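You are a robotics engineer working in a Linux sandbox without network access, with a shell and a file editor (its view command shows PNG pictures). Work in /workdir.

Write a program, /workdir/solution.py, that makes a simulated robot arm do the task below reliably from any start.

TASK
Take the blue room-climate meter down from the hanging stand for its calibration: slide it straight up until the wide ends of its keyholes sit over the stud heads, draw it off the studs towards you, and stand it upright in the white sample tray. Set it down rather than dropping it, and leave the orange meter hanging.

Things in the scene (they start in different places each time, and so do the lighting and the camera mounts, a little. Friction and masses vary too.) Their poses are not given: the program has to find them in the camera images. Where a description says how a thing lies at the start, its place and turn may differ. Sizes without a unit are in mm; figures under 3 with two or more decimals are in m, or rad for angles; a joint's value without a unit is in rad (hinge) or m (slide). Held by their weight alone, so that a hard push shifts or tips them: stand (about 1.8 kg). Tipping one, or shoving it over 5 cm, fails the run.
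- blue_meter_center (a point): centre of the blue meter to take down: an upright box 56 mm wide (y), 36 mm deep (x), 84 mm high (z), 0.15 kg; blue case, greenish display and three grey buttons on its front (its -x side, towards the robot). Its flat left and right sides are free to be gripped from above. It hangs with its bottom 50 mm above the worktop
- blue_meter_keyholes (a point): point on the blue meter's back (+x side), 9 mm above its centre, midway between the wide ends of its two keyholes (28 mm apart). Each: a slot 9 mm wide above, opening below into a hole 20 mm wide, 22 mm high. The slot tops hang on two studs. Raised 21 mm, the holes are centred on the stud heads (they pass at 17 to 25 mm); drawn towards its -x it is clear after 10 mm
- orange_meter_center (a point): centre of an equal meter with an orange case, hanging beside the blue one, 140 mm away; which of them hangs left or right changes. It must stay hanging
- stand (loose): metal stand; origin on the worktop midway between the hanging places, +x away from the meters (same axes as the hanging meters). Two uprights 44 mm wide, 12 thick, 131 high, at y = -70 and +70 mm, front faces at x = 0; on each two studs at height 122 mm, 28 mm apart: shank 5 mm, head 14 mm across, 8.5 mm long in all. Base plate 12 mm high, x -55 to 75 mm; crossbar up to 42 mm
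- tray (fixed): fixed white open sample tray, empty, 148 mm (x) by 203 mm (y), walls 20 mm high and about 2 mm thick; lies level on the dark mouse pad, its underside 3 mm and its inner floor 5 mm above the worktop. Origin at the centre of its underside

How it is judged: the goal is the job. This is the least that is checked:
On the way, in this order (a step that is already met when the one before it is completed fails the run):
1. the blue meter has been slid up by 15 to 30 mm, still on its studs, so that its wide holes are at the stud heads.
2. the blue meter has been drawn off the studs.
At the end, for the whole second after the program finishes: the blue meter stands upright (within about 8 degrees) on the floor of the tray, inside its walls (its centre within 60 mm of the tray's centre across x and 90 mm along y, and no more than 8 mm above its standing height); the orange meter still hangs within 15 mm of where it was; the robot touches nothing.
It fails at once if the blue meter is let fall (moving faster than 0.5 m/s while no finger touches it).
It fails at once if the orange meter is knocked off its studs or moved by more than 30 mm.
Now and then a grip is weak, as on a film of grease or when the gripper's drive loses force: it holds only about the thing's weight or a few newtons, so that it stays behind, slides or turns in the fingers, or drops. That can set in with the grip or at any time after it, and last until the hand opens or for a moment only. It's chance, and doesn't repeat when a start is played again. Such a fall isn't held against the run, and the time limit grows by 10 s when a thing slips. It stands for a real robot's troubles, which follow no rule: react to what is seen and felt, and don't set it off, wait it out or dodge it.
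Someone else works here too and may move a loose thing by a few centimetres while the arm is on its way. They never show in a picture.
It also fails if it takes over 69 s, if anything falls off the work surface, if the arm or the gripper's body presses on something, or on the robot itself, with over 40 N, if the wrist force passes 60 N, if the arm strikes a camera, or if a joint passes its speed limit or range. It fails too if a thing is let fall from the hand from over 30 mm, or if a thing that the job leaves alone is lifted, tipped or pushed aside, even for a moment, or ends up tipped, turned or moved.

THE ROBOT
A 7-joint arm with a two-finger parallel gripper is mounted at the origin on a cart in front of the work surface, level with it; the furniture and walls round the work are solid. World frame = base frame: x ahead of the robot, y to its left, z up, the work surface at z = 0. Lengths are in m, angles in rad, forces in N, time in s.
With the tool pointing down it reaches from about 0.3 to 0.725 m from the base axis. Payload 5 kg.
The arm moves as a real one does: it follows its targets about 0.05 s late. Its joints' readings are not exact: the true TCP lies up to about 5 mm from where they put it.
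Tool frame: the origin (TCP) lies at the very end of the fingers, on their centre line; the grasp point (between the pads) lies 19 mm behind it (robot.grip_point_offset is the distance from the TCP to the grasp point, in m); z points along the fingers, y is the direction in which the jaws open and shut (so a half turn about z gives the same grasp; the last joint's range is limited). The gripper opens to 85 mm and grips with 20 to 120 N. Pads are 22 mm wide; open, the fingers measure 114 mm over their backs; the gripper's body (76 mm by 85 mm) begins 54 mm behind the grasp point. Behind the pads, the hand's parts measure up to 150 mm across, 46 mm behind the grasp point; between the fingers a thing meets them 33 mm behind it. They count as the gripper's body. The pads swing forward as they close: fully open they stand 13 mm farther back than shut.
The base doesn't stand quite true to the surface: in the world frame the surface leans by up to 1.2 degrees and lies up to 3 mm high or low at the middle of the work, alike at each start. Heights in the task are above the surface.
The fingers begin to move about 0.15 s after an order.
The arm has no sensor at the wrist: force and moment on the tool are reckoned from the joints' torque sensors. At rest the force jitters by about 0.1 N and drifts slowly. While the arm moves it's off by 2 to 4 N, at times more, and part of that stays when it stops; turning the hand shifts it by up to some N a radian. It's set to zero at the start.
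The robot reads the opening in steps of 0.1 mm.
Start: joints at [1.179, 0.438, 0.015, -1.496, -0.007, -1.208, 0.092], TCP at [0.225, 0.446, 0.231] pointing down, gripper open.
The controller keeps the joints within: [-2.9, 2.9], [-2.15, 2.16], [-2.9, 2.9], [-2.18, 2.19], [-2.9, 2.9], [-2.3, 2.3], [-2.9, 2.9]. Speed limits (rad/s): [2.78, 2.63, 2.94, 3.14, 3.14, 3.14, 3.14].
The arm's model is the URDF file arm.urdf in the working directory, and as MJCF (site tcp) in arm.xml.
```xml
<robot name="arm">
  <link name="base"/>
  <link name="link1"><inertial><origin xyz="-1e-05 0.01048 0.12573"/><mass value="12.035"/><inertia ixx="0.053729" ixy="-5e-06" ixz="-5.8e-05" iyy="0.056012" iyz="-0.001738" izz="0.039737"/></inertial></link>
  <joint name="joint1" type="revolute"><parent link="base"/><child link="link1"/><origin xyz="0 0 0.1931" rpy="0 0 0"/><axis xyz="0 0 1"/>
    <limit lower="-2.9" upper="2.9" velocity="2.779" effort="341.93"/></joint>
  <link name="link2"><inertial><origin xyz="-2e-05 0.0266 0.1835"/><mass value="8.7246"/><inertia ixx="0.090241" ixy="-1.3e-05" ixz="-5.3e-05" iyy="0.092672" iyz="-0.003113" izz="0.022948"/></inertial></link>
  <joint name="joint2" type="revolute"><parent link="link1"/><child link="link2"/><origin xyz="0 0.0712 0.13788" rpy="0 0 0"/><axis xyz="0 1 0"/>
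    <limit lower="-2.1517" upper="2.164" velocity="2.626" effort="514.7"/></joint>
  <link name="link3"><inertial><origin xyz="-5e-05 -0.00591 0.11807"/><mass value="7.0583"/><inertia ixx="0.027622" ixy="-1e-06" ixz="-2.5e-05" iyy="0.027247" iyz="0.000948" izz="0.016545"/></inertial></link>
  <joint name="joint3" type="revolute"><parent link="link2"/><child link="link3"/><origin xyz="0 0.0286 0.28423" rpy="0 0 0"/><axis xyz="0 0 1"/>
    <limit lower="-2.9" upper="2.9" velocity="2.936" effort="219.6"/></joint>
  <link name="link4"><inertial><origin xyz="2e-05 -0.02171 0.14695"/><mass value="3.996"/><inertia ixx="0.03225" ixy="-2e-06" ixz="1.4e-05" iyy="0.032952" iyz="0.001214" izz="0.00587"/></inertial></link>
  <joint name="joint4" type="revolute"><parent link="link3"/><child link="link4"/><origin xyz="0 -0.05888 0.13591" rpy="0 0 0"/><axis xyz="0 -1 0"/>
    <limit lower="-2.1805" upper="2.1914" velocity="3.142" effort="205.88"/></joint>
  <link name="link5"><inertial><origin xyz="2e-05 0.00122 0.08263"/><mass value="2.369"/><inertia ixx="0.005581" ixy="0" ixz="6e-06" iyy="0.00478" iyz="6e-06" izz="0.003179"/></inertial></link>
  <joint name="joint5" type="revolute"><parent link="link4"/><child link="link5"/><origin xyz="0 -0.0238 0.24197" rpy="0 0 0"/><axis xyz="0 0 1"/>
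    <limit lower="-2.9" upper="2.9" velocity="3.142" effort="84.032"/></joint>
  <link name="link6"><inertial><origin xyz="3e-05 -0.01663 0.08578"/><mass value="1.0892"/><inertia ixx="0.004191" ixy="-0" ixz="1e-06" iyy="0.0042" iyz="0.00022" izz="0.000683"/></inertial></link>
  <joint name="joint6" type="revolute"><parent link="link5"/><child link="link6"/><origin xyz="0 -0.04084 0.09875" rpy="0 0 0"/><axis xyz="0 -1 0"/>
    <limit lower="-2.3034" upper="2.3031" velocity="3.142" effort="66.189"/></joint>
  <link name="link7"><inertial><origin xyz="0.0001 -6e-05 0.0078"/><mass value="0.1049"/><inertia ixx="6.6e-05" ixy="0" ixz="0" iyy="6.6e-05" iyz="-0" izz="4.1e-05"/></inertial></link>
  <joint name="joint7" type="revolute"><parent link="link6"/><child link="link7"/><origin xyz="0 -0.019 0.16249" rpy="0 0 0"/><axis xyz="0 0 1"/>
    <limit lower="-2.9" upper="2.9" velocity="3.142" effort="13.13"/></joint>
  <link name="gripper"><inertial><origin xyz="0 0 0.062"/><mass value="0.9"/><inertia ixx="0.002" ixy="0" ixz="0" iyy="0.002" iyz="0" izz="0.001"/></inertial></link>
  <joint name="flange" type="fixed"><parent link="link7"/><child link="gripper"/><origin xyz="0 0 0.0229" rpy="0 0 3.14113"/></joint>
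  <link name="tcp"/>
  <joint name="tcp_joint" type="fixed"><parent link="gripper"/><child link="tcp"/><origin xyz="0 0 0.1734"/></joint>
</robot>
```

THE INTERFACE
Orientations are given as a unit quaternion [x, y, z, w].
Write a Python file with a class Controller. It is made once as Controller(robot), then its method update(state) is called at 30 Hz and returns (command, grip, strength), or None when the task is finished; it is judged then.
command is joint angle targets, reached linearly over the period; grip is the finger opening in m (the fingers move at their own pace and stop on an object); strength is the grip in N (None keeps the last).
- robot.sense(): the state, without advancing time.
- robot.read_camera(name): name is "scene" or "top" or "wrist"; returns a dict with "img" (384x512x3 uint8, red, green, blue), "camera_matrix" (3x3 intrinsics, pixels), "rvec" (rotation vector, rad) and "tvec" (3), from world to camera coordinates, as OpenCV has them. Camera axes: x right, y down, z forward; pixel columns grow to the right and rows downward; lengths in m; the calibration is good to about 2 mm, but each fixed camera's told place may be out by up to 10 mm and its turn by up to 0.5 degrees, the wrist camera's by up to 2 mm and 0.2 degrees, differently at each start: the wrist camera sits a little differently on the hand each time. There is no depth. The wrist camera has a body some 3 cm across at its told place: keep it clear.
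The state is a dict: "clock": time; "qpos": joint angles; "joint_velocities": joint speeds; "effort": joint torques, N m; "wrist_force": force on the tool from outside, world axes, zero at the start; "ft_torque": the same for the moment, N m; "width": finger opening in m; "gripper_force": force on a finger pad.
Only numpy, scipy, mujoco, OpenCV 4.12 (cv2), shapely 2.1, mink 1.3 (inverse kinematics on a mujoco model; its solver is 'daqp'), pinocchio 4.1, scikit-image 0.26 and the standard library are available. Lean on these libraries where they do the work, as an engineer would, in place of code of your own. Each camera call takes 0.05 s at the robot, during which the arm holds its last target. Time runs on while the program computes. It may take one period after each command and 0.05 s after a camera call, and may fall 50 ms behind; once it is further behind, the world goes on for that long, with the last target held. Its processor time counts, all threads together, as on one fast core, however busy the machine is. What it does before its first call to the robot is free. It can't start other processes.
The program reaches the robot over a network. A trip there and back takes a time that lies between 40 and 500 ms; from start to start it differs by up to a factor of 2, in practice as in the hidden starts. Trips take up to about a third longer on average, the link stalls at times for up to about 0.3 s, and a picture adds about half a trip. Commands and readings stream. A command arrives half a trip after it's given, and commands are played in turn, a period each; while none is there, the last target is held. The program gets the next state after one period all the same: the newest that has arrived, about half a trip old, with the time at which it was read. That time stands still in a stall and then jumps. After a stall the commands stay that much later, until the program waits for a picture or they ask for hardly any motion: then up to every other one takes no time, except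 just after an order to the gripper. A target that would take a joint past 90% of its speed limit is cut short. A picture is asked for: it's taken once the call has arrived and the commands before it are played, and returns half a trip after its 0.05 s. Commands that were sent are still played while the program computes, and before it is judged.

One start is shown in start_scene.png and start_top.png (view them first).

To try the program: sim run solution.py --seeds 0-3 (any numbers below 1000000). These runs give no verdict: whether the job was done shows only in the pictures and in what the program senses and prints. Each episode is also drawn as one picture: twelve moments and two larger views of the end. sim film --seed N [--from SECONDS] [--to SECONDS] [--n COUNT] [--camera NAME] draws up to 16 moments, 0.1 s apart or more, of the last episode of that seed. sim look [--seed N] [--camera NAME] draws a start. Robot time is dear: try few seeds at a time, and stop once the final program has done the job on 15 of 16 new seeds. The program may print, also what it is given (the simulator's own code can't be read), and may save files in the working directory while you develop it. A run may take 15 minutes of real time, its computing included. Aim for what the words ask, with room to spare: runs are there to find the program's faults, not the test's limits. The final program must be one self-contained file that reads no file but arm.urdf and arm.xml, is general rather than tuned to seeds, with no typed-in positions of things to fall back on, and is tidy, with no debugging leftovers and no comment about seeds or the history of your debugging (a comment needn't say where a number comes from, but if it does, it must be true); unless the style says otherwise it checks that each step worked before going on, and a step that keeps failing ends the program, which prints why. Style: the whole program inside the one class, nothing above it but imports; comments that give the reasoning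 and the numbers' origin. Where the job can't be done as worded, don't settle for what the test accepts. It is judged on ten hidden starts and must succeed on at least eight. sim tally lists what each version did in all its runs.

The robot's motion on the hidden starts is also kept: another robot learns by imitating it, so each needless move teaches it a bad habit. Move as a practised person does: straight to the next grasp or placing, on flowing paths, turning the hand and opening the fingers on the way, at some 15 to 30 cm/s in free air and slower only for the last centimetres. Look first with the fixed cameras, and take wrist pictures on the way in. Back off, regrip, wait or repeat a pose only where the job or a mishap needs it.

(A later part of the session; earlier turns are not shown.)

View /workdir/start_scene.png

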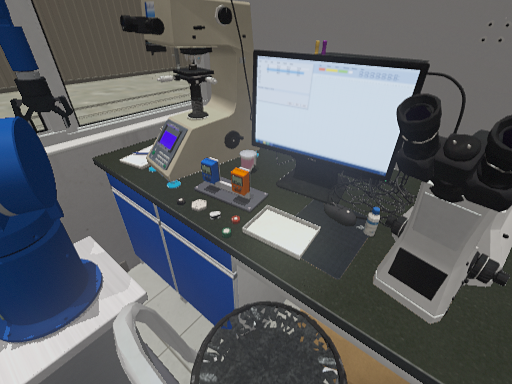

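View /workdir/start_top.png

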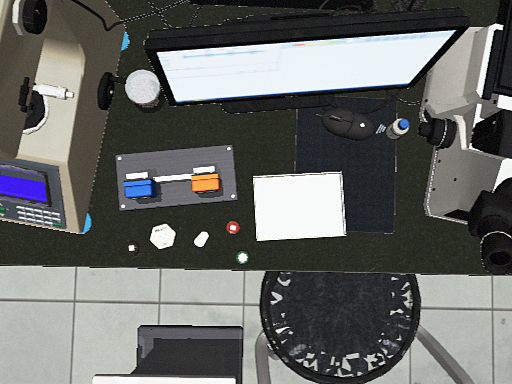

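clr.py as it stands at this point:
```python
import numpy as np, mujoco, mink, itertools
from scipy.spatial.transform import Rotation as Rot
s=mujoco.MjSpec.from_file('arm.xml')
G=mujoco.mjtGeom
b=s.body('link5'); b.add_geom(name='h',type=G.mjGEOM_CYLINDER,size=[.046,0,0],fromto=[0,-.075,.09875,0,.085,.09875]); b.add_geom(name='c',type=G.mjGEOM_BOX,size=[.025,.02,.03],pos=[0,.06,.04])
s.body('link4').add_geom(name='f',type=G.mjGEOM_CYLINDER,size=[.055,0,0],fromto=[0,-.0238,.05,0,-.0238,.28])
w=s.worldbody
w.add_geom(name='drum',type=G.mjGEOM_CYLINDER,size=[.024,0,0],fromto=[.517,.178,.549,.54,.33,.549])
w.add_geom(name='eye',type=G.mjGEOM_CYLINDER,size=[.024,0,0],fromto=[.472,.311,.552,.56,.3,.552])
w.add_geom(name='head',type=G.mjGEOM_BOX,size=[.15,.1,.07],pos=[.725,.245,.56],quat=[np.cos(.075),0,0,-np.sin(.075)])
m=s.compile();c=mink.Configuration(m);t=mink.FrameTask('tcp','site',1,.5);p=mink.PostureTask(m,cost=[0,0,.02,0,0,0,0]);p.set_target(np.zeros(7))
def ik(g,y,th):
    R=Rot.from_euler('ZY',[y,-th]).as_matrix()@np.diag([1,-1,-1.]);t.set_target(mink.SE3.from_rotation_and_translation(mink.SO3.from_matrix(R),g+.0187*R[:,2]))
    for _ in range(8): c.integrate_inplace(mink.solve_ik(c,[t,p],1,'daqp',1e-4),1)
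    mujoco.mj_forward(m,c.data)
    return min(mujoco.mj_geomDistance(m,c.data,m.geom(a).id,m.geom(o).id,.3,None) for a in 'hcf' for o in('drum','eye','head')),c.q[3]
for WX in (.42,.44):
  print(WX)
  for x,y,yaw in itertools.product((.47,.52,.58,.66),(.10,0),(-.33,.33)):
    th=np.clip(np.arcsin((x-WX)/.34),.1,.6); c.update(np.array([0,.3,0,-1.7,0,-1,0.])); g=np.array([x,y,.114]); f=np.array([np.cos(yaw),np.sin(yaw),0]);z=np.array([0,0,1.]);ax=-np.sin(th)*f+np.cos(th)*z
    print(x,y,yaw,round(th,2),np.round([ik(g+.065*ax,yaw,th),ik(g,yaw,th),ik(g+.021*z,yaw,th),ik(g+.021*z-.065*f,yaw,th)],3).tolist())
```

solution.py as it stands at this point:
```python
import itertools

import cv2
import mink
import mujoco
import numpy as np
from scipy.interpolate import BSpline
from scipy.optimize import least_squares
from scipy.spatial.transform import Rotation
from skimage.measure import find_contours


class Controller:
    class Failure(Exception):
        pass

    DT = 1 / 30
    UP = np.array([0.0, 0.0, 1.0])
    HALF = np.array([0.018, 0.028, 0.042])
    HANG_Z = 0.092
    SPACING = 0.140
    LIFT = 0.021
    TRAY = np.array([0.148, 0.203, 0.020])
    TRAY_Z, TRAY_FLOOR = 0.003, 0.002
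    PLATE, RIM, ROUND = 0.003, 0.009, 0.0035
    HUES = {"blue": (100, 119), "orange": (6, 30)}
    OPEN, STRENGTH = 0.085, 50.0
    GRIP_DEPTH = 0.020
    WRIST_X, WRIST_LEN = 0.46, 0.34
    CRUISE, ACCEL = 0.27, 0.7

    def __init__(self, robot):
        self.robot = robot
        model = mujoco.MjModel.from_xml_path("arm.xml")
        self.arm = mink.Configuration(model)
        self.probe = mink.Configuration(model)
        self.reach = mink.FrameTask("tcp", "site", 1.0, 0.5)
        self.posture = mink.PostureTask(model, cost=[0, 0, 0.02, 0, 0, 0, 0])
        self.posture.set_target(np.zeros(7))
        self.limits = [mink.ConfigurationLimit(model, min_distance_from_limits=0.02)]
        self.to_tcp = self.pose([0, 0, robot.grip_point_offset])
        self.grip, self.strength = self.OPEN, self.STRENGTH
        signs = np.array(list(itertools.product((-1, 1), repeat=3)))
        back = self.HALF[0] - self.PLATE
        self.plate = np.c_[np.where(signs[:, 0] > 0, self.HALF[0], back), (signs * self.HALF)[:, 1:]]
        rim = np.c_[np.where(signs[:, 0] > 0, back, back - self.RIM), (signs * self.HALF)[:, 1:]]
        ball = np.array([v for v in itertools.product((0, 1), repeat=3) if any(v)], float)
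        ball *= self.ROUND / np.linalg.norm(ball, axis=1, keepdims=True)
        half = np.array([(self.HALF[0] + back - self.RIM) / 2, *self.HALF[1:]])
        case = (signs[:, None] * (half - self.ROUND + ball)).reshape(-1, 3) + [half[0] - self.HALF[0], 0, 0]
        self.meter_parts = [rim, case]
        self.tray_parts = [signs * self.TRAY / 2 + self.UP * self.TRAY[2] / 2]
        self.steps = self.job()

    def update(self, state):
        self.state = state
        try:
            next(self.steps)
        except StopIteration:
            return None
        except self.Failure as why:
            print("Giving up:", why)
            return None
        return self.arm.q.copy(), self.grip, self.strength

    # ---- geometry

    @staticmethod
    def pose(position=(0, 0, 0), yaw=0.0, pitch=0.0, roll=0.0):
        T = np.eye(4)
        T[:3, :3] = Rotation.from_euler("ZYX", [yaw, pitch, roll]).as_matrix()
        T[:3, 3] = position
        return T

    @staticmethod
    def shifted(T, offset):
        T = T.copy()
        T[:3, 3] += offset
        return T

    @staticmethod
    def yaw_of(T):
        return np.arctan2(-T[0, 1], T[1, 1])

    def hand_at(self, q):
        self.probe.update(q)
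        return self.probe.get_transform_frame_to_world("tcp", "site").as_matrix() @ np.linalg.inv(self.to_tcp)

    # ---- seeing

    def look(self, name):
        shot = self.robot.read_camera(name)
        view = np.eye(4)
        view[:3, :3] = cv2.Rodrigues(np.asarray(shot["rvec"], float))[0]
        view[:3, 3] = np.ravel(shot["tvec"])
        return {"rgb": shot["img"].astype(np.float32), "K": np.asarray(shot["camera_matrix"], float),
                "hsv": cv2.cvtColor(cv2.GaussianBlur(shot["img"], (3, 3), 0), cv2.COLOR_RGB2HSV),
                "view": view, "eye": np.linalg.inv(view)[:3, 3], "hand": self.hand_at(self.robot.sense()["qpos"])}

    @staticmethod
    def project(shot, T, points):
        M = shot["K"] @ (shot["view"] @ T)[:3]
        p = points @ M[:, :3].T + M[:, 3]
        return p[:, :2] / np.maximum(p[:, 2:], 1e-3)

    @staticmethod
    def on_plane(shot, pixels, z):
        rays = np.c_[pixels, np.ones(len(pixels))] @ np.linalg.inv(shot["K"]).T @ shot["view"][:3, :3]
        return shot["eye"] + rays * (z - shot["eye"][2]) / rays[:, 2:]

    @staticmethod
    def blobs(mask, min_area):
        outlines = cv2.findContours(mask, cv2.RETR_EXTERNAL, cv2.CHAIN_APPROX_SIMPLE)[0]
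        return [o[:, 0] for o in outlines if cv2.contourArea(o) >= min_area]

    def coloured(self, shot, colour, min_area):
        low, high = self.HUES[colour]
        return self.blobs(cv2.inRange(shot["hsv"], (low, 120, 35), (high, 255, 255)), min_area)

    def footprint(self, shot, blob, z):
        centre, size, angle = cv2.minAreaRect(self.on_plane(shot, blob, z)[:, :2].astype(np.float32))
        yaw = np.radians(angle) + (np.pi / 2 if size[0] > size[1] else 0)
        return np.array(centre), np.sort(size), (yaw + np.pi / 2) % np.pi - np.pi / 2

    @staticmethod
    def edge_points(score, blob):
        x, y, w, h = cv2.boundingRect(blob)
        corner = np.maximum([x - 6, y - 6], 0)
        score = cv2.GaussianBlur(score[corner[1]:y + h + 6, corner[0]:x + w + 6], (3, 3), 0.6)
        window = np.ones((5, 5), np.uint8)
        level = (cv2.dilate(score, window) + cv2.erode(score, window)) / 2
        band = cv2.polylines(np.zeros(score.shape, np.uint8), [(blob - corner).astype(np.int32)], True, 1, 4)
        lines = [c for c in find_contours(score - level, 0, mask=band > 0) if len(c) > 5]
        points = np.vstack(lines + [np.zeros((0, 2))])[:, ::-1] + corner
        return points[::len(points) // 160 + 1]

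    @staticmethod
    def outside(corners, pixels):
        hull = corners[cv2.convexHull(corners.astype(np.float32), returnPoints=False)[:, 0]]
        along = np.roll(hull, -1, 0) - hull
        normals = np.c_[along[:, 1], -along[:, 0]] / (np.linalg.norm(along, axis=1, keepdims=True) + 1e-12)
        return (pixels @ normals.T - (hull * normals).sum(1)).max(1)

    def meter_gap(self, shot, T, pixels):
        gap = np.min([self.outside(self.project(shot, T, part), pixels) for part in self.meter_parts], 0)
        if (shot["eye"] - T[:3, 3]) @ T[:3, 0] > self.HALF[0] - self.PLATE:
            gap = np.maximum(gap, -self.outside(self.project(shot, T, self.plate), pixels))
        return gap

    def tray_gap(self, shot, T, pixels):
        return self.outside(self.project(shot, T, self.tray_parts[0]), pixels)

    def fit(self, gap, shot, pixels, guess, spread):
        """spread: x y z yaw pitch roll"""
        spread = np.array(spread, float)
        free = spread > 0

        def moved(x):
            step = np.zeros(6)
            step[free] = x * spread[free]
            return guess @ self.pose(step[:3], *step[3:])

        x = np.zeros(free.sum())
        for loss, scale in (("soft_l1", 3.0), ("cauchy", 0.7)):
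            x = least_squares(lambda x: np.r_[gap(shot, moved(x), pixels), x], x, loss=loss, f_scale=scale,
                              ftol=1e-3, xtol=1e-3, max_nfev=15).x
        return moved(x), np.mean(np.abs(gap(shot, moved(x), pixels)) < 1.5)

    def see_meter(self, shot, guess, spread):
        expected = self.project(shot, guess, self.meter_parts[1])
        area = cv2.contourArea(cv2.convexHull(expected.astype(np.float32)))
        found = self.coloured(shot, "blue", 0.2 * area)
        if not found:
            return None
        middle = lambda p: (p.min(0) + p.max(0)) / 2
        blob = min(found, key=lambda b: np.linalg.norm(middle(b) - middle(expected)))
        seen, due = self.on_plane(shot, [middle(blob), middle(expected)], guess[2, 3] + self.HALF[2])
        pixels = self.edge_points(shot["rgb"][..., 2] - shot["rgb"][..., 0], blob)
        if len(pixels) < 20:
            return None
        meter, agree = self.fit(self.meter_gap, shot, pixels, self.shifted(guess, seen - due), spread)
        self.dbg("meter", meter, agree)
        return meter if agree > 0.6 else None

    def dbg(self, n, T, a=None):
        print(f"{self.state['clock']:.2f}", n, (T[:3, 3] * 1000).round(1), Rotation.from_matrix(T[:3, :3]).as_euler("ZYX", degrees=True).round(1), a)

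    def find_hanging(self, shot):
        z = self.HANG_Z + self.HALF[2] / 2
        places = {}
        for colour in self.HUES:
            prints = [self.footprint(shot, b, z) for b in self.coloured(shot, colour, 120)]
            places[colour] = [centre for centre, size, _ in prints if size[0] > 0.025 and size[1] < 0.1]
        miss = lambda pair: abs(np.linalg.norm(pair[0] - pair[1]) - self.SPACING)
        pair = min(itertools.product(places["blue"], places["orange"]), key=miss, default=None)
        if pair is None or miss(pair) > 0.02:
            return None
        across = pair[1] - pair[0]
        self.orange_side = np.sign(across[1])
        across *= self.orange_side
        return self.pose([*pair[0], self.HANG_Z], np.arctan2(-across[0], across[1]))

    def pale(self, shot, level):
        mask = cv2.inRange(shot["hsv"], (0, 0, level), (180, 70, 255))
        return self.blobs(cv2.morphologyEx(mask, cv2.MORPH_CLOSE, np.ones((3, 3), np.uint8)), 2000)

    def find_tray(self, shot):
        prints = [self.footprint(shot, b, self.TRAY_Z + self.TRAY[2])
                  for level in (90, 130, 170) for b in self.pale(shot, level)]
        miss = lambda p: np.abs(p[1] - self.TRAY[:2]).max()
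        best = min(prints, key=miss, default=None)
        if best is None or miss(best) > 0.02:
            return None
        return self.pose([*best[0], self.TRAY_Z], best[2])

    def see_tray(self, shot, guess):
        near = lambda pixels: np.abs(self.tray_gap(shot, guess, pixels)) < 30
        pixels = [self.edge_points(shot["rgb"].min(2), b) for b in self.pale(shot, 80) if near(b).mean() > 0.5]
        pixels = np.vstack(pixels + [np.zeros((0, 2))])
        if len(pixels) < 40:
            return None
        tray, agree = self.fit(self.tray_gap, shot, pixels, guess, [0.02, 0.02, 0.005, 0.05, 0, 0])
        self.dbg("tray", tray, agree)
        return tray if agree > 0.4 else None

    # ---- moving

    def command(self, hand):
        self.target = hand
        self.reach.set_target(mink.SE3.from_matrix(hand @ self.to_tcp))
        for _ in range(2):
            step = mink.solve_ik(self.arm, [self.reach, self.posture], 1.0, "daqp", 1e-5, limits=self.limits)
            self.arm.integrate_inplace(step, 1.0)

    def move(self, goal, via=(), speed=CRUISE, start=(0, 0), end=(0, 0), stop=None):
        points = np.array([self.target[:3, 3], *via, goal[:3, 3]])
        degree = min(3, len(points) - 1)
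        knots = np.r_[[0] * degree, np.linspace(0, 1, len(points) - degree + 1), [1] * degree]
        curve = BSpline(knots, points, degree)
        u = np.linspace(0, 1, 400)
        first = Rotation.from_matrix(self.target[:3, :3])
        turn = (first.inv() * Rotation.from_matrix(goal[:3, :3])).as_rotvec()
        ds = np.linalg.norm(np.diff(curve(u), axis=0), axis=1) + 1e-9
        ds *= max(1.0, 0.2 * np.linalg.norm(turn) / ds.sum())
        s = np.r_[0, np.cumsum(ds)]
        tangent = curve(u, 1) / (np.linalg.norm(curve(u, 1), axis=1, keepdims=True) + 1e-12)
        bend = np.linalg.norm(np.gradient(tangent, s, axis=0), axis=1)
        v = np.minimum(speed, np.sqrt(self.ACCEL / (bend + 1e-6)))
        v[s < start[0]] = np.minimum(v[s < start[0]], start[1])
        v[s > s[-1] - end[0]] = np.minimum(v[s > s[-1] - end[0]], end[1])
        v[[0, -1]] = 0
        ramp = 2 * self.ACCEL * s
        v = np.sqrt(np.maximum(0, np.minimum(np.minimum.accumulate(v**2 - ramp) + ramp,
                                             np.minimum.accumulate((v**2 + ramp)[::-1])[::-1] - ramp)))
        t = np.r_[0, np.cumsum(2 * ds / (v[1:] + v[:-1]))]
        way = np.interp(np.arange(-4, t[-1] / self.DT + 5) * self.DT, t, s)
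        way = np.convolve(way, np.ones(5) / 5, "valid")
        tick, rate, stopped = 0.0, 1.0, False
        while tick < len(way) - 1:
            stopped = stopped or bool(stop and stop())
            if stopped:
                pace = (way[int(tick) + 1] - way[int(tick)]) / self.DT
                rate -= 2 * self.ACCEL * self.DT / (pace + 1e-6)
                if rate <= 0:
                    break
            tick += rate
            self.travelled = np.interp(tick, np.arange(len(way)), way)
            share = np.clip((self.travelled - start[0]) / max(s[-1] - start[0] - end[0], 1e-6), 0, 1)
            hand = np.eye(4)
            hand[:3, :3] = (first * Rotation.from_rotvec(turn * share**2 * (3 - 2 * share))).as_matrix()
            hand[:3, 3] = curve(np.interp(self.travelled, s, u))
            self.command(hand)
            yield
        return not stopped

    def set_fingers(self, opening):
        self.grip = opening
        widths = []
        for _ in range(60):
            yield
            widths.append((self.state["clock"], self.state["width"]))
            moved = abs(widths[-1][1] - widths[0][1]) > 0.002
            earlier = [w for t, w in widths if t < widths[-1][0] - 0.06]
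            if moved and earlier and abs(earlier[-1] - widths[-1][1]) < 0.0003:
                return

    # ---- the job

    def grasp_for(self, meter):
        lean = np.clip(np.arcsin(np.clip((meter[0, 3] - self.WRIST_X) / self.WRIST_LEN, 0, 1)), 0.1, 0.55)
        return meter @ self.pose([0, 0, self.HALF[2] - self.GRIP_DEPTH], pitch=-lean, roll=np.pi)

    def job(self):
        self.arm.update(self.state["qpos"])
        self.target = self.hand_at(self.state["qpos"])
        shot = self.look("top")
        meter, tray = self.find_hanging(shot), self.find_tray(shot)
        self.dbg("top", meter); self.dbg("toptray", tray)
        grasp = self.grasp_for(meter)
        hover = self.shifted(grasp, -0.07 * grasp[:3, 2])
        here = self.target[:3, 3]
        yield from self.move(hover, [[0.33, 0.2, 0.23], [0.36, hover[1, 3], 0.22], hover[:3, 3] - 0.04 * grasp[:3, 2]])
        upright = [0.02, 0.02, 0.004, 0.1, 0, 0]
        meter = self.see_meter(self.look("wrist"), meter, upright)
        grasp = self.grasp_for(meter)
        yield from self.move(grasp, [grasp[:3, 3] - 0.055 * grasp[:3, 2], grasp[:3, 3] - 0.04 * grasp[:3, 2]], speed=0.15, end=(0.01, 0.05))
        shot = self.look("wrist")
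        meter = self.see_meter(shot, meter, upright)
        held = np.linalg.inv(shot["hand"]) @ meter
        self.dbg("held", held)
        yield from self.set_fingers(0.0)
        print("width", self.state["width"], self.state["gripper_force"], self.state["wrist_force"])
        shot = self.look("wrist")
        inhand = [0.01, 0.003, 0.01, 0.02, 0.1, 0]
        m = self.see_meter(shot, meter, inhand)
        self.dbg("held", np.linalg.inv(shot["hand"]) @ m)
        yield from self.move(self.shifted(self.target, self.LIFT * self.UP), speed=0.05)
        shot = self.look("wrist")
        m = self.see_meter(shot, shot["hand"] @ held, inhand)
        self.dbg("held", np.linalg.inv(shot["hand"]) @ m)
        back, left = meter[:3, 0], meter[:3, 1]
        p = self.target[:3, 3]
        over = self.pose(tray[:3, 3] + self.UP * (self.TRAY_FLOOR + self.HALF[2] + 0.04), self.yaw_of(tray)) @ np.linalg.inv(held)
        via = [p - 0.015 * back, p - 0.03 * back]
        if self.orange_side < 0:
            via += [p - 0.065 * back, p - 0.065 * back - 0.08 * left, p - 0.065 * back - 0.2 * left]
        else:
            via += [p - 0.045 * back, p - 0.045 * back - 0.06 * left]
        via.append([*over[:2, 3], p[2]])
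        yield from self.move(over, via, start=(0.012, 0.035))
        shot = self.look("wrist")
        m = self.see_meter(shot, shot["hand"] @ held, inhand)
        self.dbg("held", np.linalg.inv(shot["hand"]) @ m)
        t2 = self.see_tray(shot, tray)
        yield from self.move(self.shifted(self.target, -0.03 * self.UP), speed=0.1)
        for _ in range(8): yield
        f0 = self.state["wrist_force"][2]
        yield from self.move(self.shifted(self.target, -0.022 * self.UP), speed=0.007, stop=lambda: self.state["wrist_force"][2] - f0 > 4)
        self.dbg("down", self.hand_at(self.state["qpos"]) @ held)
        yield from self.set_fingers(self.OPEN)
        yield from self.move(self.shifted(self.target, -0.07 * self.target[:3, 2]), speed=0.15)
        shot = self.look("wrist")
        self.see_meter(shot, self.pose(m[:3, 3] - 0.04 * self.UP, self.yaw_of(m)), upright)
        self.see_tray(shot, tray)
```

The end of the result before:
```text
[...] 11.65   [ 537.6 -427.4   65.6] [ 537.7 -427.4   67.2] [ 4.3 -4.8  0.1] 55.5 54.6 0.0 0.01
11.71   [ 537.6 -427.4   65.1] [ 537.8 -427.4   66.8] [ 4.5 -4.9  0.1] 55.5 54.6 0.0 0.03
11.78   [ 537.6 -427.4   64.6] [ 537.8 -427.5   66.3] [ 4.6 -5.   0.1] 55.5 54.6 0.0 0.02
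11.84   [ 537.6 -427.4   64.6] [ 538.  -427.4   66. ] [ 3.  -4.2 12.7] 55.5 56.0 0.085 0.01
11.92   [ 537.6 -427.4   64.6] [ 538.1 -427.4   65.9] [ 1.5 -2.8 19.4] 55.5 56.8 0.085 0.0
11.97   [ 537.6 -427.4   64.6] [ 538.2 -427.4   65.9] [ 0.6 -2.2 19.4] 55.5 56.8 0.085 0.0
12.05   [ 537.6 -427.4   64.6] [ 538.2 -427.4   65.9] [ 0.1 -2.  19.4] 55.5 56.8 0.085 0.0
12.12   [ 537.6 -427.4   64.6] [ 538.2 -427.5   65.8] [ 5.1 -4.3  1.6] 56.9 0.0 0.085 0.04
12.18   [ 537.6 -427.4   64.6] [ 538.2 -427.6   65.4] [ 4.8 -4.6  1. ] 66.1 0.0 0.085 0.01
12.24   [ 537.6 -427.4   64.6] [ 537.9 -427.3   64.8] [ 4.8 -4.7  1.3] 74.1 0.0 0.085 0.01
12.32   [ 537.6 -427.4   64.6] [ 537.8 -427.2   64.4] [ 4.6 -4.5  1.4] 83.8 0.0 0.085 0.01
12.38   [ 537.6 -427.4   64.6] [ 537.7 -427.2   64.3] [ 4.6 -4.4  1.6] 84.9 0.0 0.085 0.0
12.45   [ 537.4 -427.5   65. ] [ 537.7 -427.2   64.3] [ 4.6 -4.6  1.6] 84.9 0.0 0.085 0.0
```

```bash
cd /workdir; python - <<'E'
exec(open('clr.py').read().split('for WX')[0])
np.set_printoptions(linewidth=200,suppress=True)
for x,y,yaw in [(.62,.09,-.3),(.65,.08,0),(.60,.09,.3),(.56,.09,0),(.5,.09,.3),(.54,.09,-.3),(.64,.03,-.3),(.56,.03,0)]:
  print(x,y,yaw)
  for j3 in (0,.5,1.0):
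    row=[]
    for th in (0,.1,.2,.3,.4):
      p.set_target(np.array([0,0,j3,0,0,0,0.])); c.update(np.array([0,.4,j3,-1.7,0,-1,0.])); g=np.array([x,y,.11]); f=np.array([np.cos(yaw),np.sin(yaw),0]);z=np.array([0,0,1.]);ax=-np.sin(th)*f+np.cos(th)*z
      r=[ik(g+.06*ax,yaw,th),ik(g,yaw,th),ik(g+.021*z,yaw,th)]
      row.append([round(min(a[0] for a in r)*1e3),c.q[5].round(2),c.q[3].round(2)])
    print('  j3',j3,np.array(row).tolist())
E
```

```text
0.62 0.09 -0.3
  j3 0 [[-66.0, -1.15, -1.15], [-48.0, -0.98, -1.3], [-15.0, -0.82, -1.44], [5.0, -0.65, -1.58], [28.0, -0.49, -1.73]]
  j3 0.5 [[-65.0, -1.14, -1.34], [-30.0, -0.99, -1.49], [-9.0, -0.85, -1.64], [12.0, -0.71, -1.78], [26.0, -0.61, -1.91]]
  j3 1.0 [[-42.0, -1.23, -1.51], [-20.0, -1.1, -1.65], [0.0, -0.98, -1.79], [16.0, -0.88, -1.92], [28.0, -0.82, -2.04]]
0.65 0.08 0
  j3 0 [[-66.0, -1.22, -1.0], [-62.0, -1.03, -1.18], [-34.0, -0.84, -1.34], [-3.0, -0.66, -1.49], [32.0, -0.46, -1.63]]
  j3 0.5 [[-66.0, -1.21, -1.2], [-51.0, -1.03, -1.38], [-12.0, -0.85, -1.54], [17.0, -0.67, -1.69], [56.0, -0.5, -1.85]]
  j3 1.0 [[-61.0, -1.3, -1.38], [-26.0, -1.13, -1.54], [1.0, -0.97, -1.7], [35.0, -0.82, -1.85], [61.0, -0.69, -1.99]]
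0.6 0.09 0.3
  j3 0 [[-66.0, -1.1, -1.24], [-29.0, -0.93, -1.38], [-23.0, -0.76, -1.51], [3.0, -0.59, -1.64], [33.0, -0.42, -1.75]]
  j3 0.5 [[-46.0, -1.1, -1.43], [-27.0, -0.92, -1.57], [0.0, -0.75, -1.71], [38.0, -0.56, -1.84], [82.0, -0.37, -1.98]]
  j3 1.0 [[-31.0, -1.19, -1.59], [-12.0, -1.01, -1.74], [25.0, -0.83, -1.87], [65.0, -0.65, -2.01], [105.0, -0.48, -2.14]]
0.56 0.09 0
  j3 0 [[-31.0, -1.02, -1.41], [-22.0, -0.85, -1.54], [12.0, -0.68, -1.68], [54.0, -0.5, -1.81], [95.0, -0.31, -1.96]]
  j3 0.5 [[-31.0, -1.02, -1.59], [-6.0, -0.85, -1.73], [30.0, -0.69, -1.87], [67.0, -0.52, -2.01], [94.0, -0.37, -2.16]]
  j3 1.0 [[-21.0, -1.09, -1.75], [11.0, -0.94, -1.88], [42.0, -0.78, -2.02], [69.0, -0.64, -2.15], [91.0, -0.41, -2.18]]
0.5 0.09 0.3
  j3 0 [[-14.0, -0.92, -1.63], [20.0, -0.76, -1.75], [58.0, -0.6, -1.86], [95.0, -0.43, -1.97], [123.0, -0.26, -2.07]]
  j3 0.5 [[2.0, -0.91, -1.81], [39.0, -0.75, -1.93], [78.0, -0.58, -2.04], [118.0, -0.4, -2.17], [146.0, -0.22, -2.18]]
  j3 1.0 [[17.0, -0.96, -1.95], [52.0, -0.79, -2.07], [89.0, -0.61, -2.18], [118.0, -0.41, -2.18], [144.0, -0.23, -2.18]]
0.54 0.09 -0.3
  j3 0 [[-31.0, -0.98, -1.48], [-10.0, -0.83, -1.61], [24.0, -0.68, -1.74], [54.0, -0.53, -1.87], [83.0, -0.38, -2.02]]
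  j3 0.5 [[-25.0, -0.98, -1.67], [4.0, -0.84, -1.79], [33.0, -0.71, -1.92], [51.0, -0.59, -2.05], [90.0, -0.51, -2.18]]
  j3 1.0 [[-9.0, -1.05, -1.82], [17.0, -0.92, -1.94], [36.0, -0.81, -2.06], [53.0, -0.72, -2.18], [86.0, -0.53, -2.18]]
0.64 0.03 -0.3
  j3 0 [[-27.0, -1.19, -1.08], [-33.0, -1.01, -1.24], [-23.0, -0.83, -1.39], [11.0, -0.66, -1.54], [49.0, -0.48, -1.69]]
  j3 0.5 [[-24.0, -1.18, -1.27], [-28.0, -1.01, -1.43], [-1.0, -0.85, -1.59], [33.0, -0.7, -1.74], [64.0, -0.58, -1.88]]
  j3 1.0 [[-14.0, -1.27, -1.45], [-1.0, -1.12, -1.6], [19.0, -0.98, -1.75], [50.0, -0.87, -1.88], [69.0, -0.78, -2.01]]
0.56 0.03 0
  j3 0 [[-15.0, -1.01, -1.43], [-4.0, -0.84, -1.57], [12.0, -0.67, -1.7], [56.0, -0.49, -1.82], [107.0, -0.3, -1.96]]
  j3 0.5 [[-3.0, -1.01, -1.62], [4.0, -0.84, -1.75], [46.0, -0.67, -1.89], [92.0, -0.49, -2.03], [137.0, -0.32, -2.18]]
  j3 1.0 [[5.0, -1.08, -1.77], [35.0, -0.91, -1.91], [73.0, -0.75, -2.04], [112.0, -0.59, -2.17], [135.0, -0.34, -2.18]]
```

```bash
cd /workdir; python - <<'E'
s=open('solution.py').read()
a=s.index("    def pale(self"); b=s.index("    # ---- moving")
s=s[:a]+'''    def find_tray(self, shot):
        prints = [self.footprint(shot, blob, self.TRAY_Z + self.TRAY[2]) for level in (90, 130, 170)
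                  for blob in self.blobs(cv2.inRange(shot["hsv"], (0, 0, level), (180, 70, 255)), 2000)]
        miss = lambda p: np.abs(p[1] - self.TRAY[:2]).max()
        best = min(prints, key=miss, default=None)
        if best is None or miss(best) > 0.02:
            return None
        return self.pose([*best[0], self.TRAY_Z], best[2])

    def see_held(self, held):
        shot = self.look("wrist")
        hand = np.linalg.inv(shot["view"]) @ self.camera_to_hand
        meter = self.see_meter(shot, hand @ held, self.TURNED)
        if meter is not None and self.angle_between(meter, hand @ held) < 0.07:
            meter = self.see_meter(shot, self.shifted(hand @ held, meter[:3, 3] - (hand @ held)[:3, 3]), self.SLID)
        return None if meter is None else np.linalg.inv(hand) @ meter

'''+s[b:]
a=s.index("    def tray_gap"); b=s.index("    def fit(")
s=s[:a]+s[b:]
s=s.replace("        self.tray_parts = [signs * self.TRAY / 2 + self.UP * self.TRAY[2] / 2]\n","        self.swing = 0.0\n")
s=s.replace("    WRIST_X, WRIST_LEN = 0.46, 0.34\n",'''    HOVER = 0.06
    STANDING = (0.02, 0.02, 0.004, 0.1, 0, 0)
    SLID = (0.01, 0.003, 0.02, 0, 0, 0)
    TURNED = (0.01, 0.003, 0.02, 0, 0.2, 0)
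''')
s=s.replace("    def hand_at(",'''    @staticmethod
    def angle_between(A, B):
        return Rotation.from_matrix(A[:3, :3].T @ B[:3, :3]).magnitude()

    def hand_at(''')
s=s.replace("start=(0, 0), end=(0, 0), stop=None):","start=(0, 0), end=(0, 0), swing=None, stop=None, accel=ACCEL):")
s=s.replace("ramp = 2 * self.ACCEL * s","ramp = 2 * accel * s")
s=s.replace("        tick, rate, stopped = 0.0, 1.0, False\n","        swings = self.swing, self.swing if swing is None else swing\n        tick, rate, stopped, self.travelled = 0.0, 1.0, False, 0.0\n")
s=s.replace("            hand = np.eye(4)\n","            share = share**2 * (3 - 2 * share)\n            self.swing = np.interp(share, (0, 1), swings)\n            hand = np.eye(4)\n").replace("turn * share**2 * (3 - 2 * share)","turn * share")
s=s.replace("        self.posture.set_target(np.zeros(7))\n","").replace("        self.target = hand\n","        self.target = hand\n        self.posture.set_target(np.array([0, 0, self.swing, 0, 0, 0, 0]))\n")
a=s.index("    # ---- the job")
s=s[:a]+'''    def wait_for(self, condition, seconds):
        for _ in range(round(seconds / self.DT)):
            if condition():
                return True
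            yield
        return False

    def hand(self):
        return self.hand_at(self.state["qpos"])

    def empty(self):
        return self.state["width"] < self.span - 0.008

    # ---- the job

    def plan_grasp(self, meter):
        x, y = meter[:2, 3]
        crowded = np.clip((y + 0.06) / 0.09, 0, 1)
        lean = 0.1 + crowded * np.clip(2.2 * (x - 0.495), 0, 0.35)
        grasp = meter @ self.pose([0, 0, self.HALF[2] - self.GRIP_DEPTH], pitch=-lean, roll=np.pi)
        return grasp, 0.4 * crowded

    def backed(self, grasp, distance):
        return self.shifted(grasp, -distance * grasp[:3, 2])

    def approach(self, meter):
        grasp, swing = self.plan_grasp(meter)
        hover = self.backed(grasp, self.HOVER)
        above = self.backed(hover, 0.035)[:3, 3]
        via = [above]
        if self.target[1, 3] > 0.25:
            via.insert(0, [0.39, (0.2 + above[1]) / 2, 0.225])
        yield from self.move(hover, via, swing=swing)

    def aim(self, meter):
        for _ in range(3):
            seen = self.see_meter(self.look("wrist"), meter, self.STANDING)
            if seen is None or np.linalg.norm(seen[:3, 3] - meter[:3, 3]) < 0.028:
                return seen
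            meter = seen
            grasp, swing = self.plan_grasp(meter)
            yield from self.move(self.backed(grasp, self.HOVER), swing=swing)

    def take_hold(self, meter):
        grasp, swing = self.plan_grasp(meter)
        height = (self.target[:3, 3] - grasp[:3, 3]) @ -grasp[:3, 2]
        via = [self.backed(grasp, share * height)[:3, 3] for share in (0.95, 0.65)]
        yield from self.move(grasp, via, speed=0.15, end=(0.01, 0.05), swing=swing)
        yield from self.set_fingers(0.0)
        self.span = 2 * self.HALF[1]
        shot = self.look("wrist")
        self.camera_to_hand = shot["view"] @ shot["hand"]
        seen = self.see_meter(shot, meter, self.SLID)
        if seen is None or abs(self.state["width"] - self.span) > 0.004 or np.linalg.norm(seen[:3, 3] - meter[:3, 3]) > 0.008:
            return None
        return np.linalg.inv(shot["hand"]) @ seen

    def lower(self, held, rest_z):
        """Lower the held meter until it rests"""
        for _ in range(3):
            gap = (self.target @ held)[2, 3] - rest_z
            forces = []

            def touched():
                forces.append(self.state["wrist_force"][2])
                return self.empty() or (len(forces) > 8 and forces[-1] - np.median(forces[-15:-3]) > 4)

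            goal = self.shifted(self.target, -(max(gap, 0) + 0.006) * self.UP)
            if not (yield from self.move(goal, speed=0.08, end=(0.011, 0.008), accel=0.15, stop=touched)):
                self.command(self.shifted(self.target, 0.0007 * self.UP))
                self.dbg("touch", self.hand() @ held, rest_z)
                return
            held = self.see_held(held)
            if held is None or (self.hand() @ held)[2, 3] < rest_z + 0.002:
                return

    def route(self, start):
        x, y, z = (np.linalg.inv(self.hook) @ [*start, 1])[:3]
        orange_y = self.orange_side * self.SPACING
        lane = min(x, -0.062 if y > orange_y - 0.05 and self.orange_side < 0 else -0.04)
        past = min(orange_y, 0) - 0.05
        if y < past:
            return []
        return [(self.hook @ [lane, along, z, 1])[:3] for along in np.linspace(y, past, 3)]

    def over_tray(self, held):
        return self.pose([*self.tray[:2, 3], self.floor_z + 0.035], self.yaw_of(self.tray)) @ np.linalg.inv(held)

    def carry(self, held, via, start=(0, 0), stop=None):
        over = self.over_tray(held)
        via = via + self.route(via[-1]) + [[*over[:2, 3], via[-1][2]]]
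        return (yield from self.move(over, via, start=start, swing=0.0, stop=lambda: self.empty() or (stop and stop())))

    def take_down(self, meter):
        """Returns held when over tray"""
        self.hook = meter
        held = yield from self.take_hold(meter)
        if held is None:
            print("no grip")
            return None
        gripped = self.hand() @ held
        self.floor_z = gripped[2, 3] - self.HANG_Z + self.TRAY_Z + self.TRAY_FLOOR + self.HALF[2]
        left, back = meter[:3, 1], meter[:3, 0]
        pushed = np.clip((gripped[:3, 3] - meter[:3, 3]) @ left, -0.003, 0.003)
        lifted = self.target.copy()
        lifted[:3, 3] = self.hand()[:3, 3] + self.LIFT * self.UP - pushed * left
        yield from self.move(lifted, speed=0.05, accel=0.3)
        now = self.see_held(held)
        if now is None:
            return None
        slip = np.linalg.norm((now - held)[:3, 3])
        print("pushed", round(pushed * 1e3, 1), "slip", ((now - held)[:3, 3] * 1e3).round(1))
        if slip < 0.002 and self.angle_between(now, held) < 0.05:
            if (yield from self.wait_for(lambda: abs(self.hand()[2, 3] - lifted[2, 3]) < 0.0025, 1.5)):
                print("raised", round((self.hand() @ now - gripped)[2, 3] * 1e3, 1))
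                calm = self.state["wrist_force"] @ back
                snagged = lambda: self.travelled < 0.04 and self.state["wrist_force"] @ back - calm > 5.5
                via = [lifted[:3, 3] - d * back for d in (0.015, 0.03)]
                if (yield from self.carry(now, via, (0.016, 0.04), snagged)):
                    return now
                if self.empty():
                    print("lost")
                    return None
                print("snagged")
                yield from self.move(lifted, speed=0.04)
                now = self.see_held(now)
        if now is not None:
            yield from self.lower(now, gripped[2, 3])
        return None

    def pick_up(self, meter):
        held = yield from self.take_hold(meter)
        if held is None:
            return None
        up = self.target[:3, 3] + (self.HANG_Z + self.LIFT - meter[2, 3]) * self.UP - 0.01 * self.hook[:3, 0]
        return held if (yield from self.carry(held, [up], (0.01, 0.06))) else None

    def set_down(self, held):
        now = self.see_held(held)
        if now is None:
            return
        print("carried slip", ((now - held)[:3, 3] * 1e3).round(1), round(self.angle_between(now, held), 2))
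        if self.angle_between(now, held) > 0.05:
            yield from self.move(self.over_tray(now), speed=0.1)
        yield from self.lower(now, self.floor_z)
        self.last_seen = self.hand() @ now

    def let_go(self):
        yield from self.set_fingers(self.OPEN)
        yield from self.move(self.backed(self.target, 0.07), speed=0.2)

    def job(self):
        self.arm.update(self.state["qpos"])
        self.target = self.hand()
        shot = self.look("top")
        meter, self.tray = self.find_hanging(shot), self.find_tray(shot)
        if meter is None or self.tray is None:
            raise self.Failure("not found")
        self.dbg("top", meter)
        yield from self.approach(meter)
        for _ in range(5):
            meter = yield from self.aim(meter)
            if meter is None:
                raise self.Failure("not seen")
            self.last_seen = meter
            hanging = meter[2, 3] > self.HANG_Z - 0.018
            held = yield from (self.take_down(meter) if hanging else self.pick_up(meter))
            if held is not None:
                yield from self.set_down(held)
            yield from self.let_go()
            shot = self.look("wrist")
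            meter = self.see_meter(shot, self.pose(self.last_seen[:3, 3], self.yaw_of(self.last_seen)), self.STANDING)
            if meter is None:
                self.look("scene"); self.look("top")
                raise self.Failure("lost")
            if abs(meter[2, 3] - self.floor_z) < 0.007 and np.linalg.norm((meter - self.tray)[:2, 3]) < 0.05:
                print("Done")
                return
'''
open('solution.py','w').write(s)
E
cat > off.py <<'E'
import numpy as np, mujoco, solution, sys
exec(open('clr.py').read().split("m=s.compile()")[0])
w.add_geom(name='body',type=G.mjGEOM_BOX,size=[.15,.1,.107],pos=[.745,.26,.107],quat=[np.cos(.05),0,0,-np.sin(.05)])
w.add_geom(name='pad',type=G.mjGEOM_BOX,size=[.11,.1,.02],pos=[.555,.29,.11],quat=Rot.from_euler('ZY',[-.1,-.98]).as_quat()[[3,0,1,2]])
w.add_geom(name='mic',type=G.mjGEOM_SPHERE,size=[.04,0,0],pos=[.44,-.565,.44])
w.add_geom(name='mon',type=G.mjGEOM_BOX,size=[.01,.26,.17],pos=[.775,-.26,.32],quat=[np.cos(.05),0,0,np.sin(.05)])
g=s.body('gripper'); g.add_geom(name='k',type=G.mjGEOM_BOX,size=[.02,.075,.03],pos=[0,0,.1]); g.add_geom(name='t',type=G.mjGEOM_BOX,size=[.011,.057,.03],pos=[0,0,.14]); g.add_geom(name='m',type=G.mjGEOM_SPHERE,size=[.022,0,0],pos=[.067,0,.031])
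s.body('link6').add_geom(name='l',type=G.mjGEOM_CAPSULE,size=[.045,0,0],fromto=[0,-.005,0,0,-.019,.18])
m=s.compile();D=mujoco.MjData(m)
class R: grip_point_offset=.0187
rng=np.random.default_rng(0);np.set_printoptions(precision=2,suppress=True,linewidth=200)
def ev(C,gen,res):
    Q=[C.arm.q.copy()];best=(1,'');err=0
    for _ in gen:
        Q.append(C.arm.q.copy());D.qpos[:]=Q[-1];mujoco.mj_kinematics(m,D)
        err=max(err,np.linalg.norm((C.hand_at(Q[-1])-C.target)[:3,3]))
        if len(Q)%2: best=min(best,*[(mujoco.mj_geomDistance(m,D,m.geom(a).id,m.geom(o).id,.1,None),a+'-'+o) for a in 'hcfktml' for o in('drum','eye','head','body','pad','mic','mon')])
    Q=np.array(Q);res.append(f"{best[0]*1e3:3.0f} {best[1]:7s} v{np.abs(np.diff(Q,axis=0)).max()*30:.2f} j4 {Q[:,3].min():.2f} j6 {Q[:,5].max():.2f} e{err*1e3:.1f} T{len(Q)/30:.1f}")
if __name__=='__main__':
 import itertools
 for sx,sy,yaw,side in itertools.product((.52,.58,.64),(.025,-.05,-.14),(-.31,.31),(-1,1)):
    if side>0 and sy==-.05: continue
    C=solution.Controller(R());C.state={'qpos':np.array([1.179, 0.438, 0.015, -1.496, -0.007, -1.208, 0.092]),'width':.056};C.span=.056
    C.arm.update(C.state['qpos']);C.target=C.hand();C.orange_side=side
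    meter=C.pose([sx,sy,.088],yaw)@C.pose([0,-side*.07,0]);C.hook=meter;C.tray=C.pose([rng.uniform(.5,.6),rng.uniform(-.44,-.33),0],rng.uniform(-.2,.2));C.floor_z=.043
    res=[];ev(C,C.approach(meter),res);gr,sw=C.plan_grasp(meter)
    def g():
        yield from C.move(gr); yield from C.move(C.shifted(gr,.021*C.UP))
    ev(C,g(),res);held=np.linalg.inv(gr)@meter
    ev(C,C.carry(held,[C.target[:3,3]-d*meter[:3,0] for d in(.015,.03)],(.016,.04)),res)
    print(meter[:2,3],yaw,side,' | '.join(res))
E
python off.py
```

```text
[0.54 0.09] -0.31 -1  23 k-body  v0.85 j4 -1.96 j6 -0.78 e0.0 T2.4 |   0 t-pad   v0.39 j4 -1.91 j6 -0.65 e0.0 T1.3 |   0 k-pad   v1.31 j4 -2.16 j6 -0.50 e0.4 T3.2
[ 0.5  -0.04] -0.31 1  48 h-drum  v0.70 j4 -1.93 j6 -0.83 e0.0 T2.7 |  63 h-drum  v0.44 j4 -1.83 j6 -0.68 e0.0 T1.3 |  74 h-drum  v1.28 j4 -1.95 j6 -0.67 e0.0 T2.5
[0.5  0.09] 0.31 -1   0 k-pad   v0.93 j4 -1.93 j6 -0.82 e0.0 T2.3 |   0 k-body  v0.43 j4 -1.93 j6 -0.68 e0.0 T1.3 |  52 t-pad   v0.83 j4 -2.06 j6 -0.65 e0.0 T2.9
[ 0.54 -0.04] 0.31 1  39 h-drum  v0.73 j4 -1.91 j6 -0.88 e0.0 T2.8 |  80 h-head  v0.40 j4 -1.68 j6 -0.74 e0.0 T1.3 |  80 h-head  v0.81 j4 -1.77 j6 -0.74 e0.0 T2.4
[0.54 0.02] -0.31 -1   0 k-pad   v0.81 j4 -1.99 j6 -0.76 e0.0 T2.6 |  50 h-drum  v0.39 j4 -1.90 j6 -0.63 e0.0 T1.3 |   0 k-body  v1.40 j4 -2.13 j6 -0.52 e0.0 T3.1
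[0.5  0.02] 0.31 -1  42 h-drum  v0.90 j4 -1.96 j6 -0.82 e0.0 T2.5 |  43 h-drum  v0.45 j4 -1.92 j6 -0.67 e0.0 T1.3 |  61 h-drum  v0.70 j4 -2.04 j6 -0.66 e0.0 T2.5
[ 0.54 -0.07] -0.31 -1  36 h-drum  v0.66 j4 -1.90 j6 -0.90 e0.0 T2.9 |  86 h-head  v0.40 j4 -1.64 j6 -0.77 e0.0 T1.3 |  86 h-head  v0.98 j4 -1.86 j6 -0.71 e0.0 T2.6
[ 0.5  -0.21] -0.31 1  93 h-drum  v0.73 j4 -1.98 j6 -0.90 e0.0 T3.2 | 100 c-body  v0.40 j4 -1.66 j6 -0.76 e0.0 T1.3 | 100 c-body  v1.09 j4 -1.77 j6 -0.75 e0.0 T2.0
[ 0.5  -0.07] 0.31 -1  62 h-drum  v0.71 j4 -1.93 j6 -0.87 e0.0 T2.8 | 100 c-body  v0.43 j4 -1.76 j6 -0.72 e0.0 T1.3 | 100 c-body  v1.04 j4 -1.87 j6 -0.72 e0.0 T2.5
[ 0.54 -0.21] 0.31 1  79 h-drum  v0.75 j4 -1.95 j6 -0.95 e0.0 T3.3 | 100 c-body  v0.38 j4 -1.47 j6 -0.88 e0.0 T1.3 |  88 h-mon   v1.10 j4 -1.55 j6 -0.88 e0.0 T1.9
[0.6  0.09] -0.31 -1  -0 k-body  v0.97 j4 -2.01 j6 -0.68 e0.0 T2.5 |   0 k-pad   v0.50 j4 -1.88 j6 -0.59 e0.0 T1.3 |   0 k-pad   v1.83 j4 -2.16 j6 -0.34 e0.4 T3.1
[ 0.56 -0.04] -0.31 1  22 h-drum  v0.68 j4 -1.91 j6 -0.87 e0.0 T2.8 |  51 h-head  v0.39 j4 -1.66 j6 -0.74 e0.0 T1.3 |  53 h-head  v0.90 j4 -1.79 j6 -0.72 e0.0 T2.6
[0.56 0.09] 0.31 -1   0 k-pad   v0.91 j4 -1.99 j6 -0.68 e0.0 T2.4 |   0 k-body  v0.38 j4 -1.89 j6 -0.55 e0.0 T1.3 |   0 k-body  v0.83 j4 -2.03 j6 -0.52 e0.0 T2.8
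[ 0.6  -0.04] 0.31 1  21 h-drum  v0.72 j4 -1.89 j6 -0.91 e0.0 T2.9 |  72 m-mon   v0.36 j4 -1.49 j6 -0.81 e0.0 T1.3 |  72 m-mon   v0.42 j4 -1.60 j6 -0.80 e0.0 T2.4
[0.6  0.02] -0.31 -1  50 h-drum  v0.76 j4 -2.02 j6 -0.67 e0.0 T2.7 |   0 k-pad   v0.43 j4 -1.85 j6 -0.56 e0.0 T1.3 |   0 k-body  v1.75 j4 -2.10 j6 -0.41 e0.0 T2.9
[0.56 0.02] 0.31 -1  40 h-drum  v0.89 j4 -1.99 j6 -0.72 e0.0 T2.6 |   0 k-pad   v0.40 j4 -1.85 j6 -0.58 e0.0 T1.3 |  54 h-drum  v0.87 j4 -1.97 j6 -0.57 e0.0 T2.8
[ 0.6  -0.07] -0.31 -1  11 h-drum  v0.65 j4 -1.87 j6 -0.96 e0.0 T3.0 |  72 m-mon   v0.36 j4 -1.41 j6 -0.88 e0.0 T1.3 |  72 h-head  v1.16 j4 -1.66 j6 -0.80 e0.0 T2.4
[ 0.56 -0.21] -0.31 1  71 h-drum  v0.71 j4 -1.95 j6 -0.93 e0.0 T3.3 | 100 c-body  v0.37 j4 -1.45 j6 -0.86 e0.0 T1.3 | 100 c-body  v0.78 j4 -1.58 j6 -0.84 e0.0 T1.8
[ 0.56 -0.07] 0.31 -1  35 h-drum  v0.69 j4 -1.89 j6 -0.94 e0.0 T2.9 | 100 c-body  v0.39 j4 -1.55 j6 -0.82 e0.0 T1.3 |  83 l-mic   v0.62 j4 -1.68 j6 -0.80 e0.0 T2.5
[ 0.6  -0.21] 0.31 1  60 h-drum  v0.78 j4 -1.92 j6 -0.97 e0.0 T3.4 |  82 m-mon   v0.35 j4 -1.24 j6 -0.99 e0.0 T1.3 |  83 m-mon   v0.69 j4 -1.34 j6 -0.98 e0.0 T2.0
[0.66 0.09] -0.31 -1 -17 k-body  v1.18 j4 -2.05 j6 -0.62 e0.0 T2.7 | -13 k-body  v0.51 j4 -1.84 j6 -0.57 e0.0 T1.3 | -17 k-body  v3.63 j4 -2.16 j6 -0.17 e0.6 T3.2
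[ 0.62 -0.04] -0.31 1   0 k-mon   v0.66 j4 -1.88 j6 -0.90 e0.0 T2.9 |  38 h-head  v0.35 j4 -1.47 j6 -0.81 e0.0 T1.3 |  36 h-head  v1.07 j4 -1.62 j6 -0.77 e0.0 T2.6
[0.62 0.09] 0.31 -1   0 t-body  v0.89 j4 -2.03 j6 -0.51 e0.0 T2.6 |   0 k-body  v0.51 j4 -1.86 j6 -0.40 e0.0 T1.3 |   0 k-body  v0.83 j4 -1.99 j6 -0.37 e0.0 T2.8
[ 0.66 -0.04] 0.31 1   0 c-head  v0.76 j4 -1.86 j6 -0.92 e0.0 T3.1 |   0 c-head  v0.32 j4 -1.27 j6 -0.90 e0.0 T1.3 |   0 k-mon   v0.42 j4 -1.39 j6 -0.87 e0.0 T2.5
[0.66 0.02] -0.31 -1   0 t-pad   v0.83 j4 -2.04 j6 -0.60 e0.0 T2.8 |   0 k-body  v0.46 j4 -1.78 j6 -0.52 e0.0 T1.3 |   0 k-mon   v2.69 j4 -2.05 j6 -0.30 e0.0 T2.6
[0.62 0.02] 0.31 -1  44 h-drum  v0.87 j4 -2.02 j6 -0.61 e0.0 T2.8 |   0 k-mon   v0.35 j4 -1.77 j6 -0.49 e0.0 T1.3 |  56 h-head  v0.76 j4 -1.89 j6 -0.48 e0.0 T2.7
[ 0.66 -0.07] -0.31 -1  -9 h-drum  v0.84 j4 -1.84 j6 -0.99 e0.0 T3.1 |  13 m-mon   v0.34 j4 -1.15 j6 -1.02 e0.0 T1.3 |  13 m-mon   v1.00 j4 -1.45 j6 -0.90 e0.0 T2.5
[ 0.62 -0.21] -0.31 1  51 h-drum  v0.80 j4 -1.92 j6 -0.96 e0.0 T3.4 |   0 k-mon   v0.34 j4 -1.21 j6 -0.98 e0.0 T1.3 |   0 k-mon   v1.31 j4 -1.36 j6 -0.94 e0.0 T1.9
[ 0.62 -0.07] 0.31 -1  12 h-drum  v0.72 j4 -1.86 j6 -0.97 e0.0 T3.0 |   0 k-mon   v0.35 j4 -1.32 j6 -0.94 e0.0 T1.3 |   0 k-mon   v0.68 j4 -1.47 j6 -0.90 e0.0 T2.3
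[ 0.66 -0.21] 0.31 1   0 k-mon   v1.00 j4 -1.90 j6 -0.99 e0.0 T3.5 |   0 t-mon   v0.34 j4 -0.96 j6 -1.13 e0.0 T1.3 |   0 t-mon   v0.55 j4 -1.08 j6 -1.10 e0.0 T2.1
```

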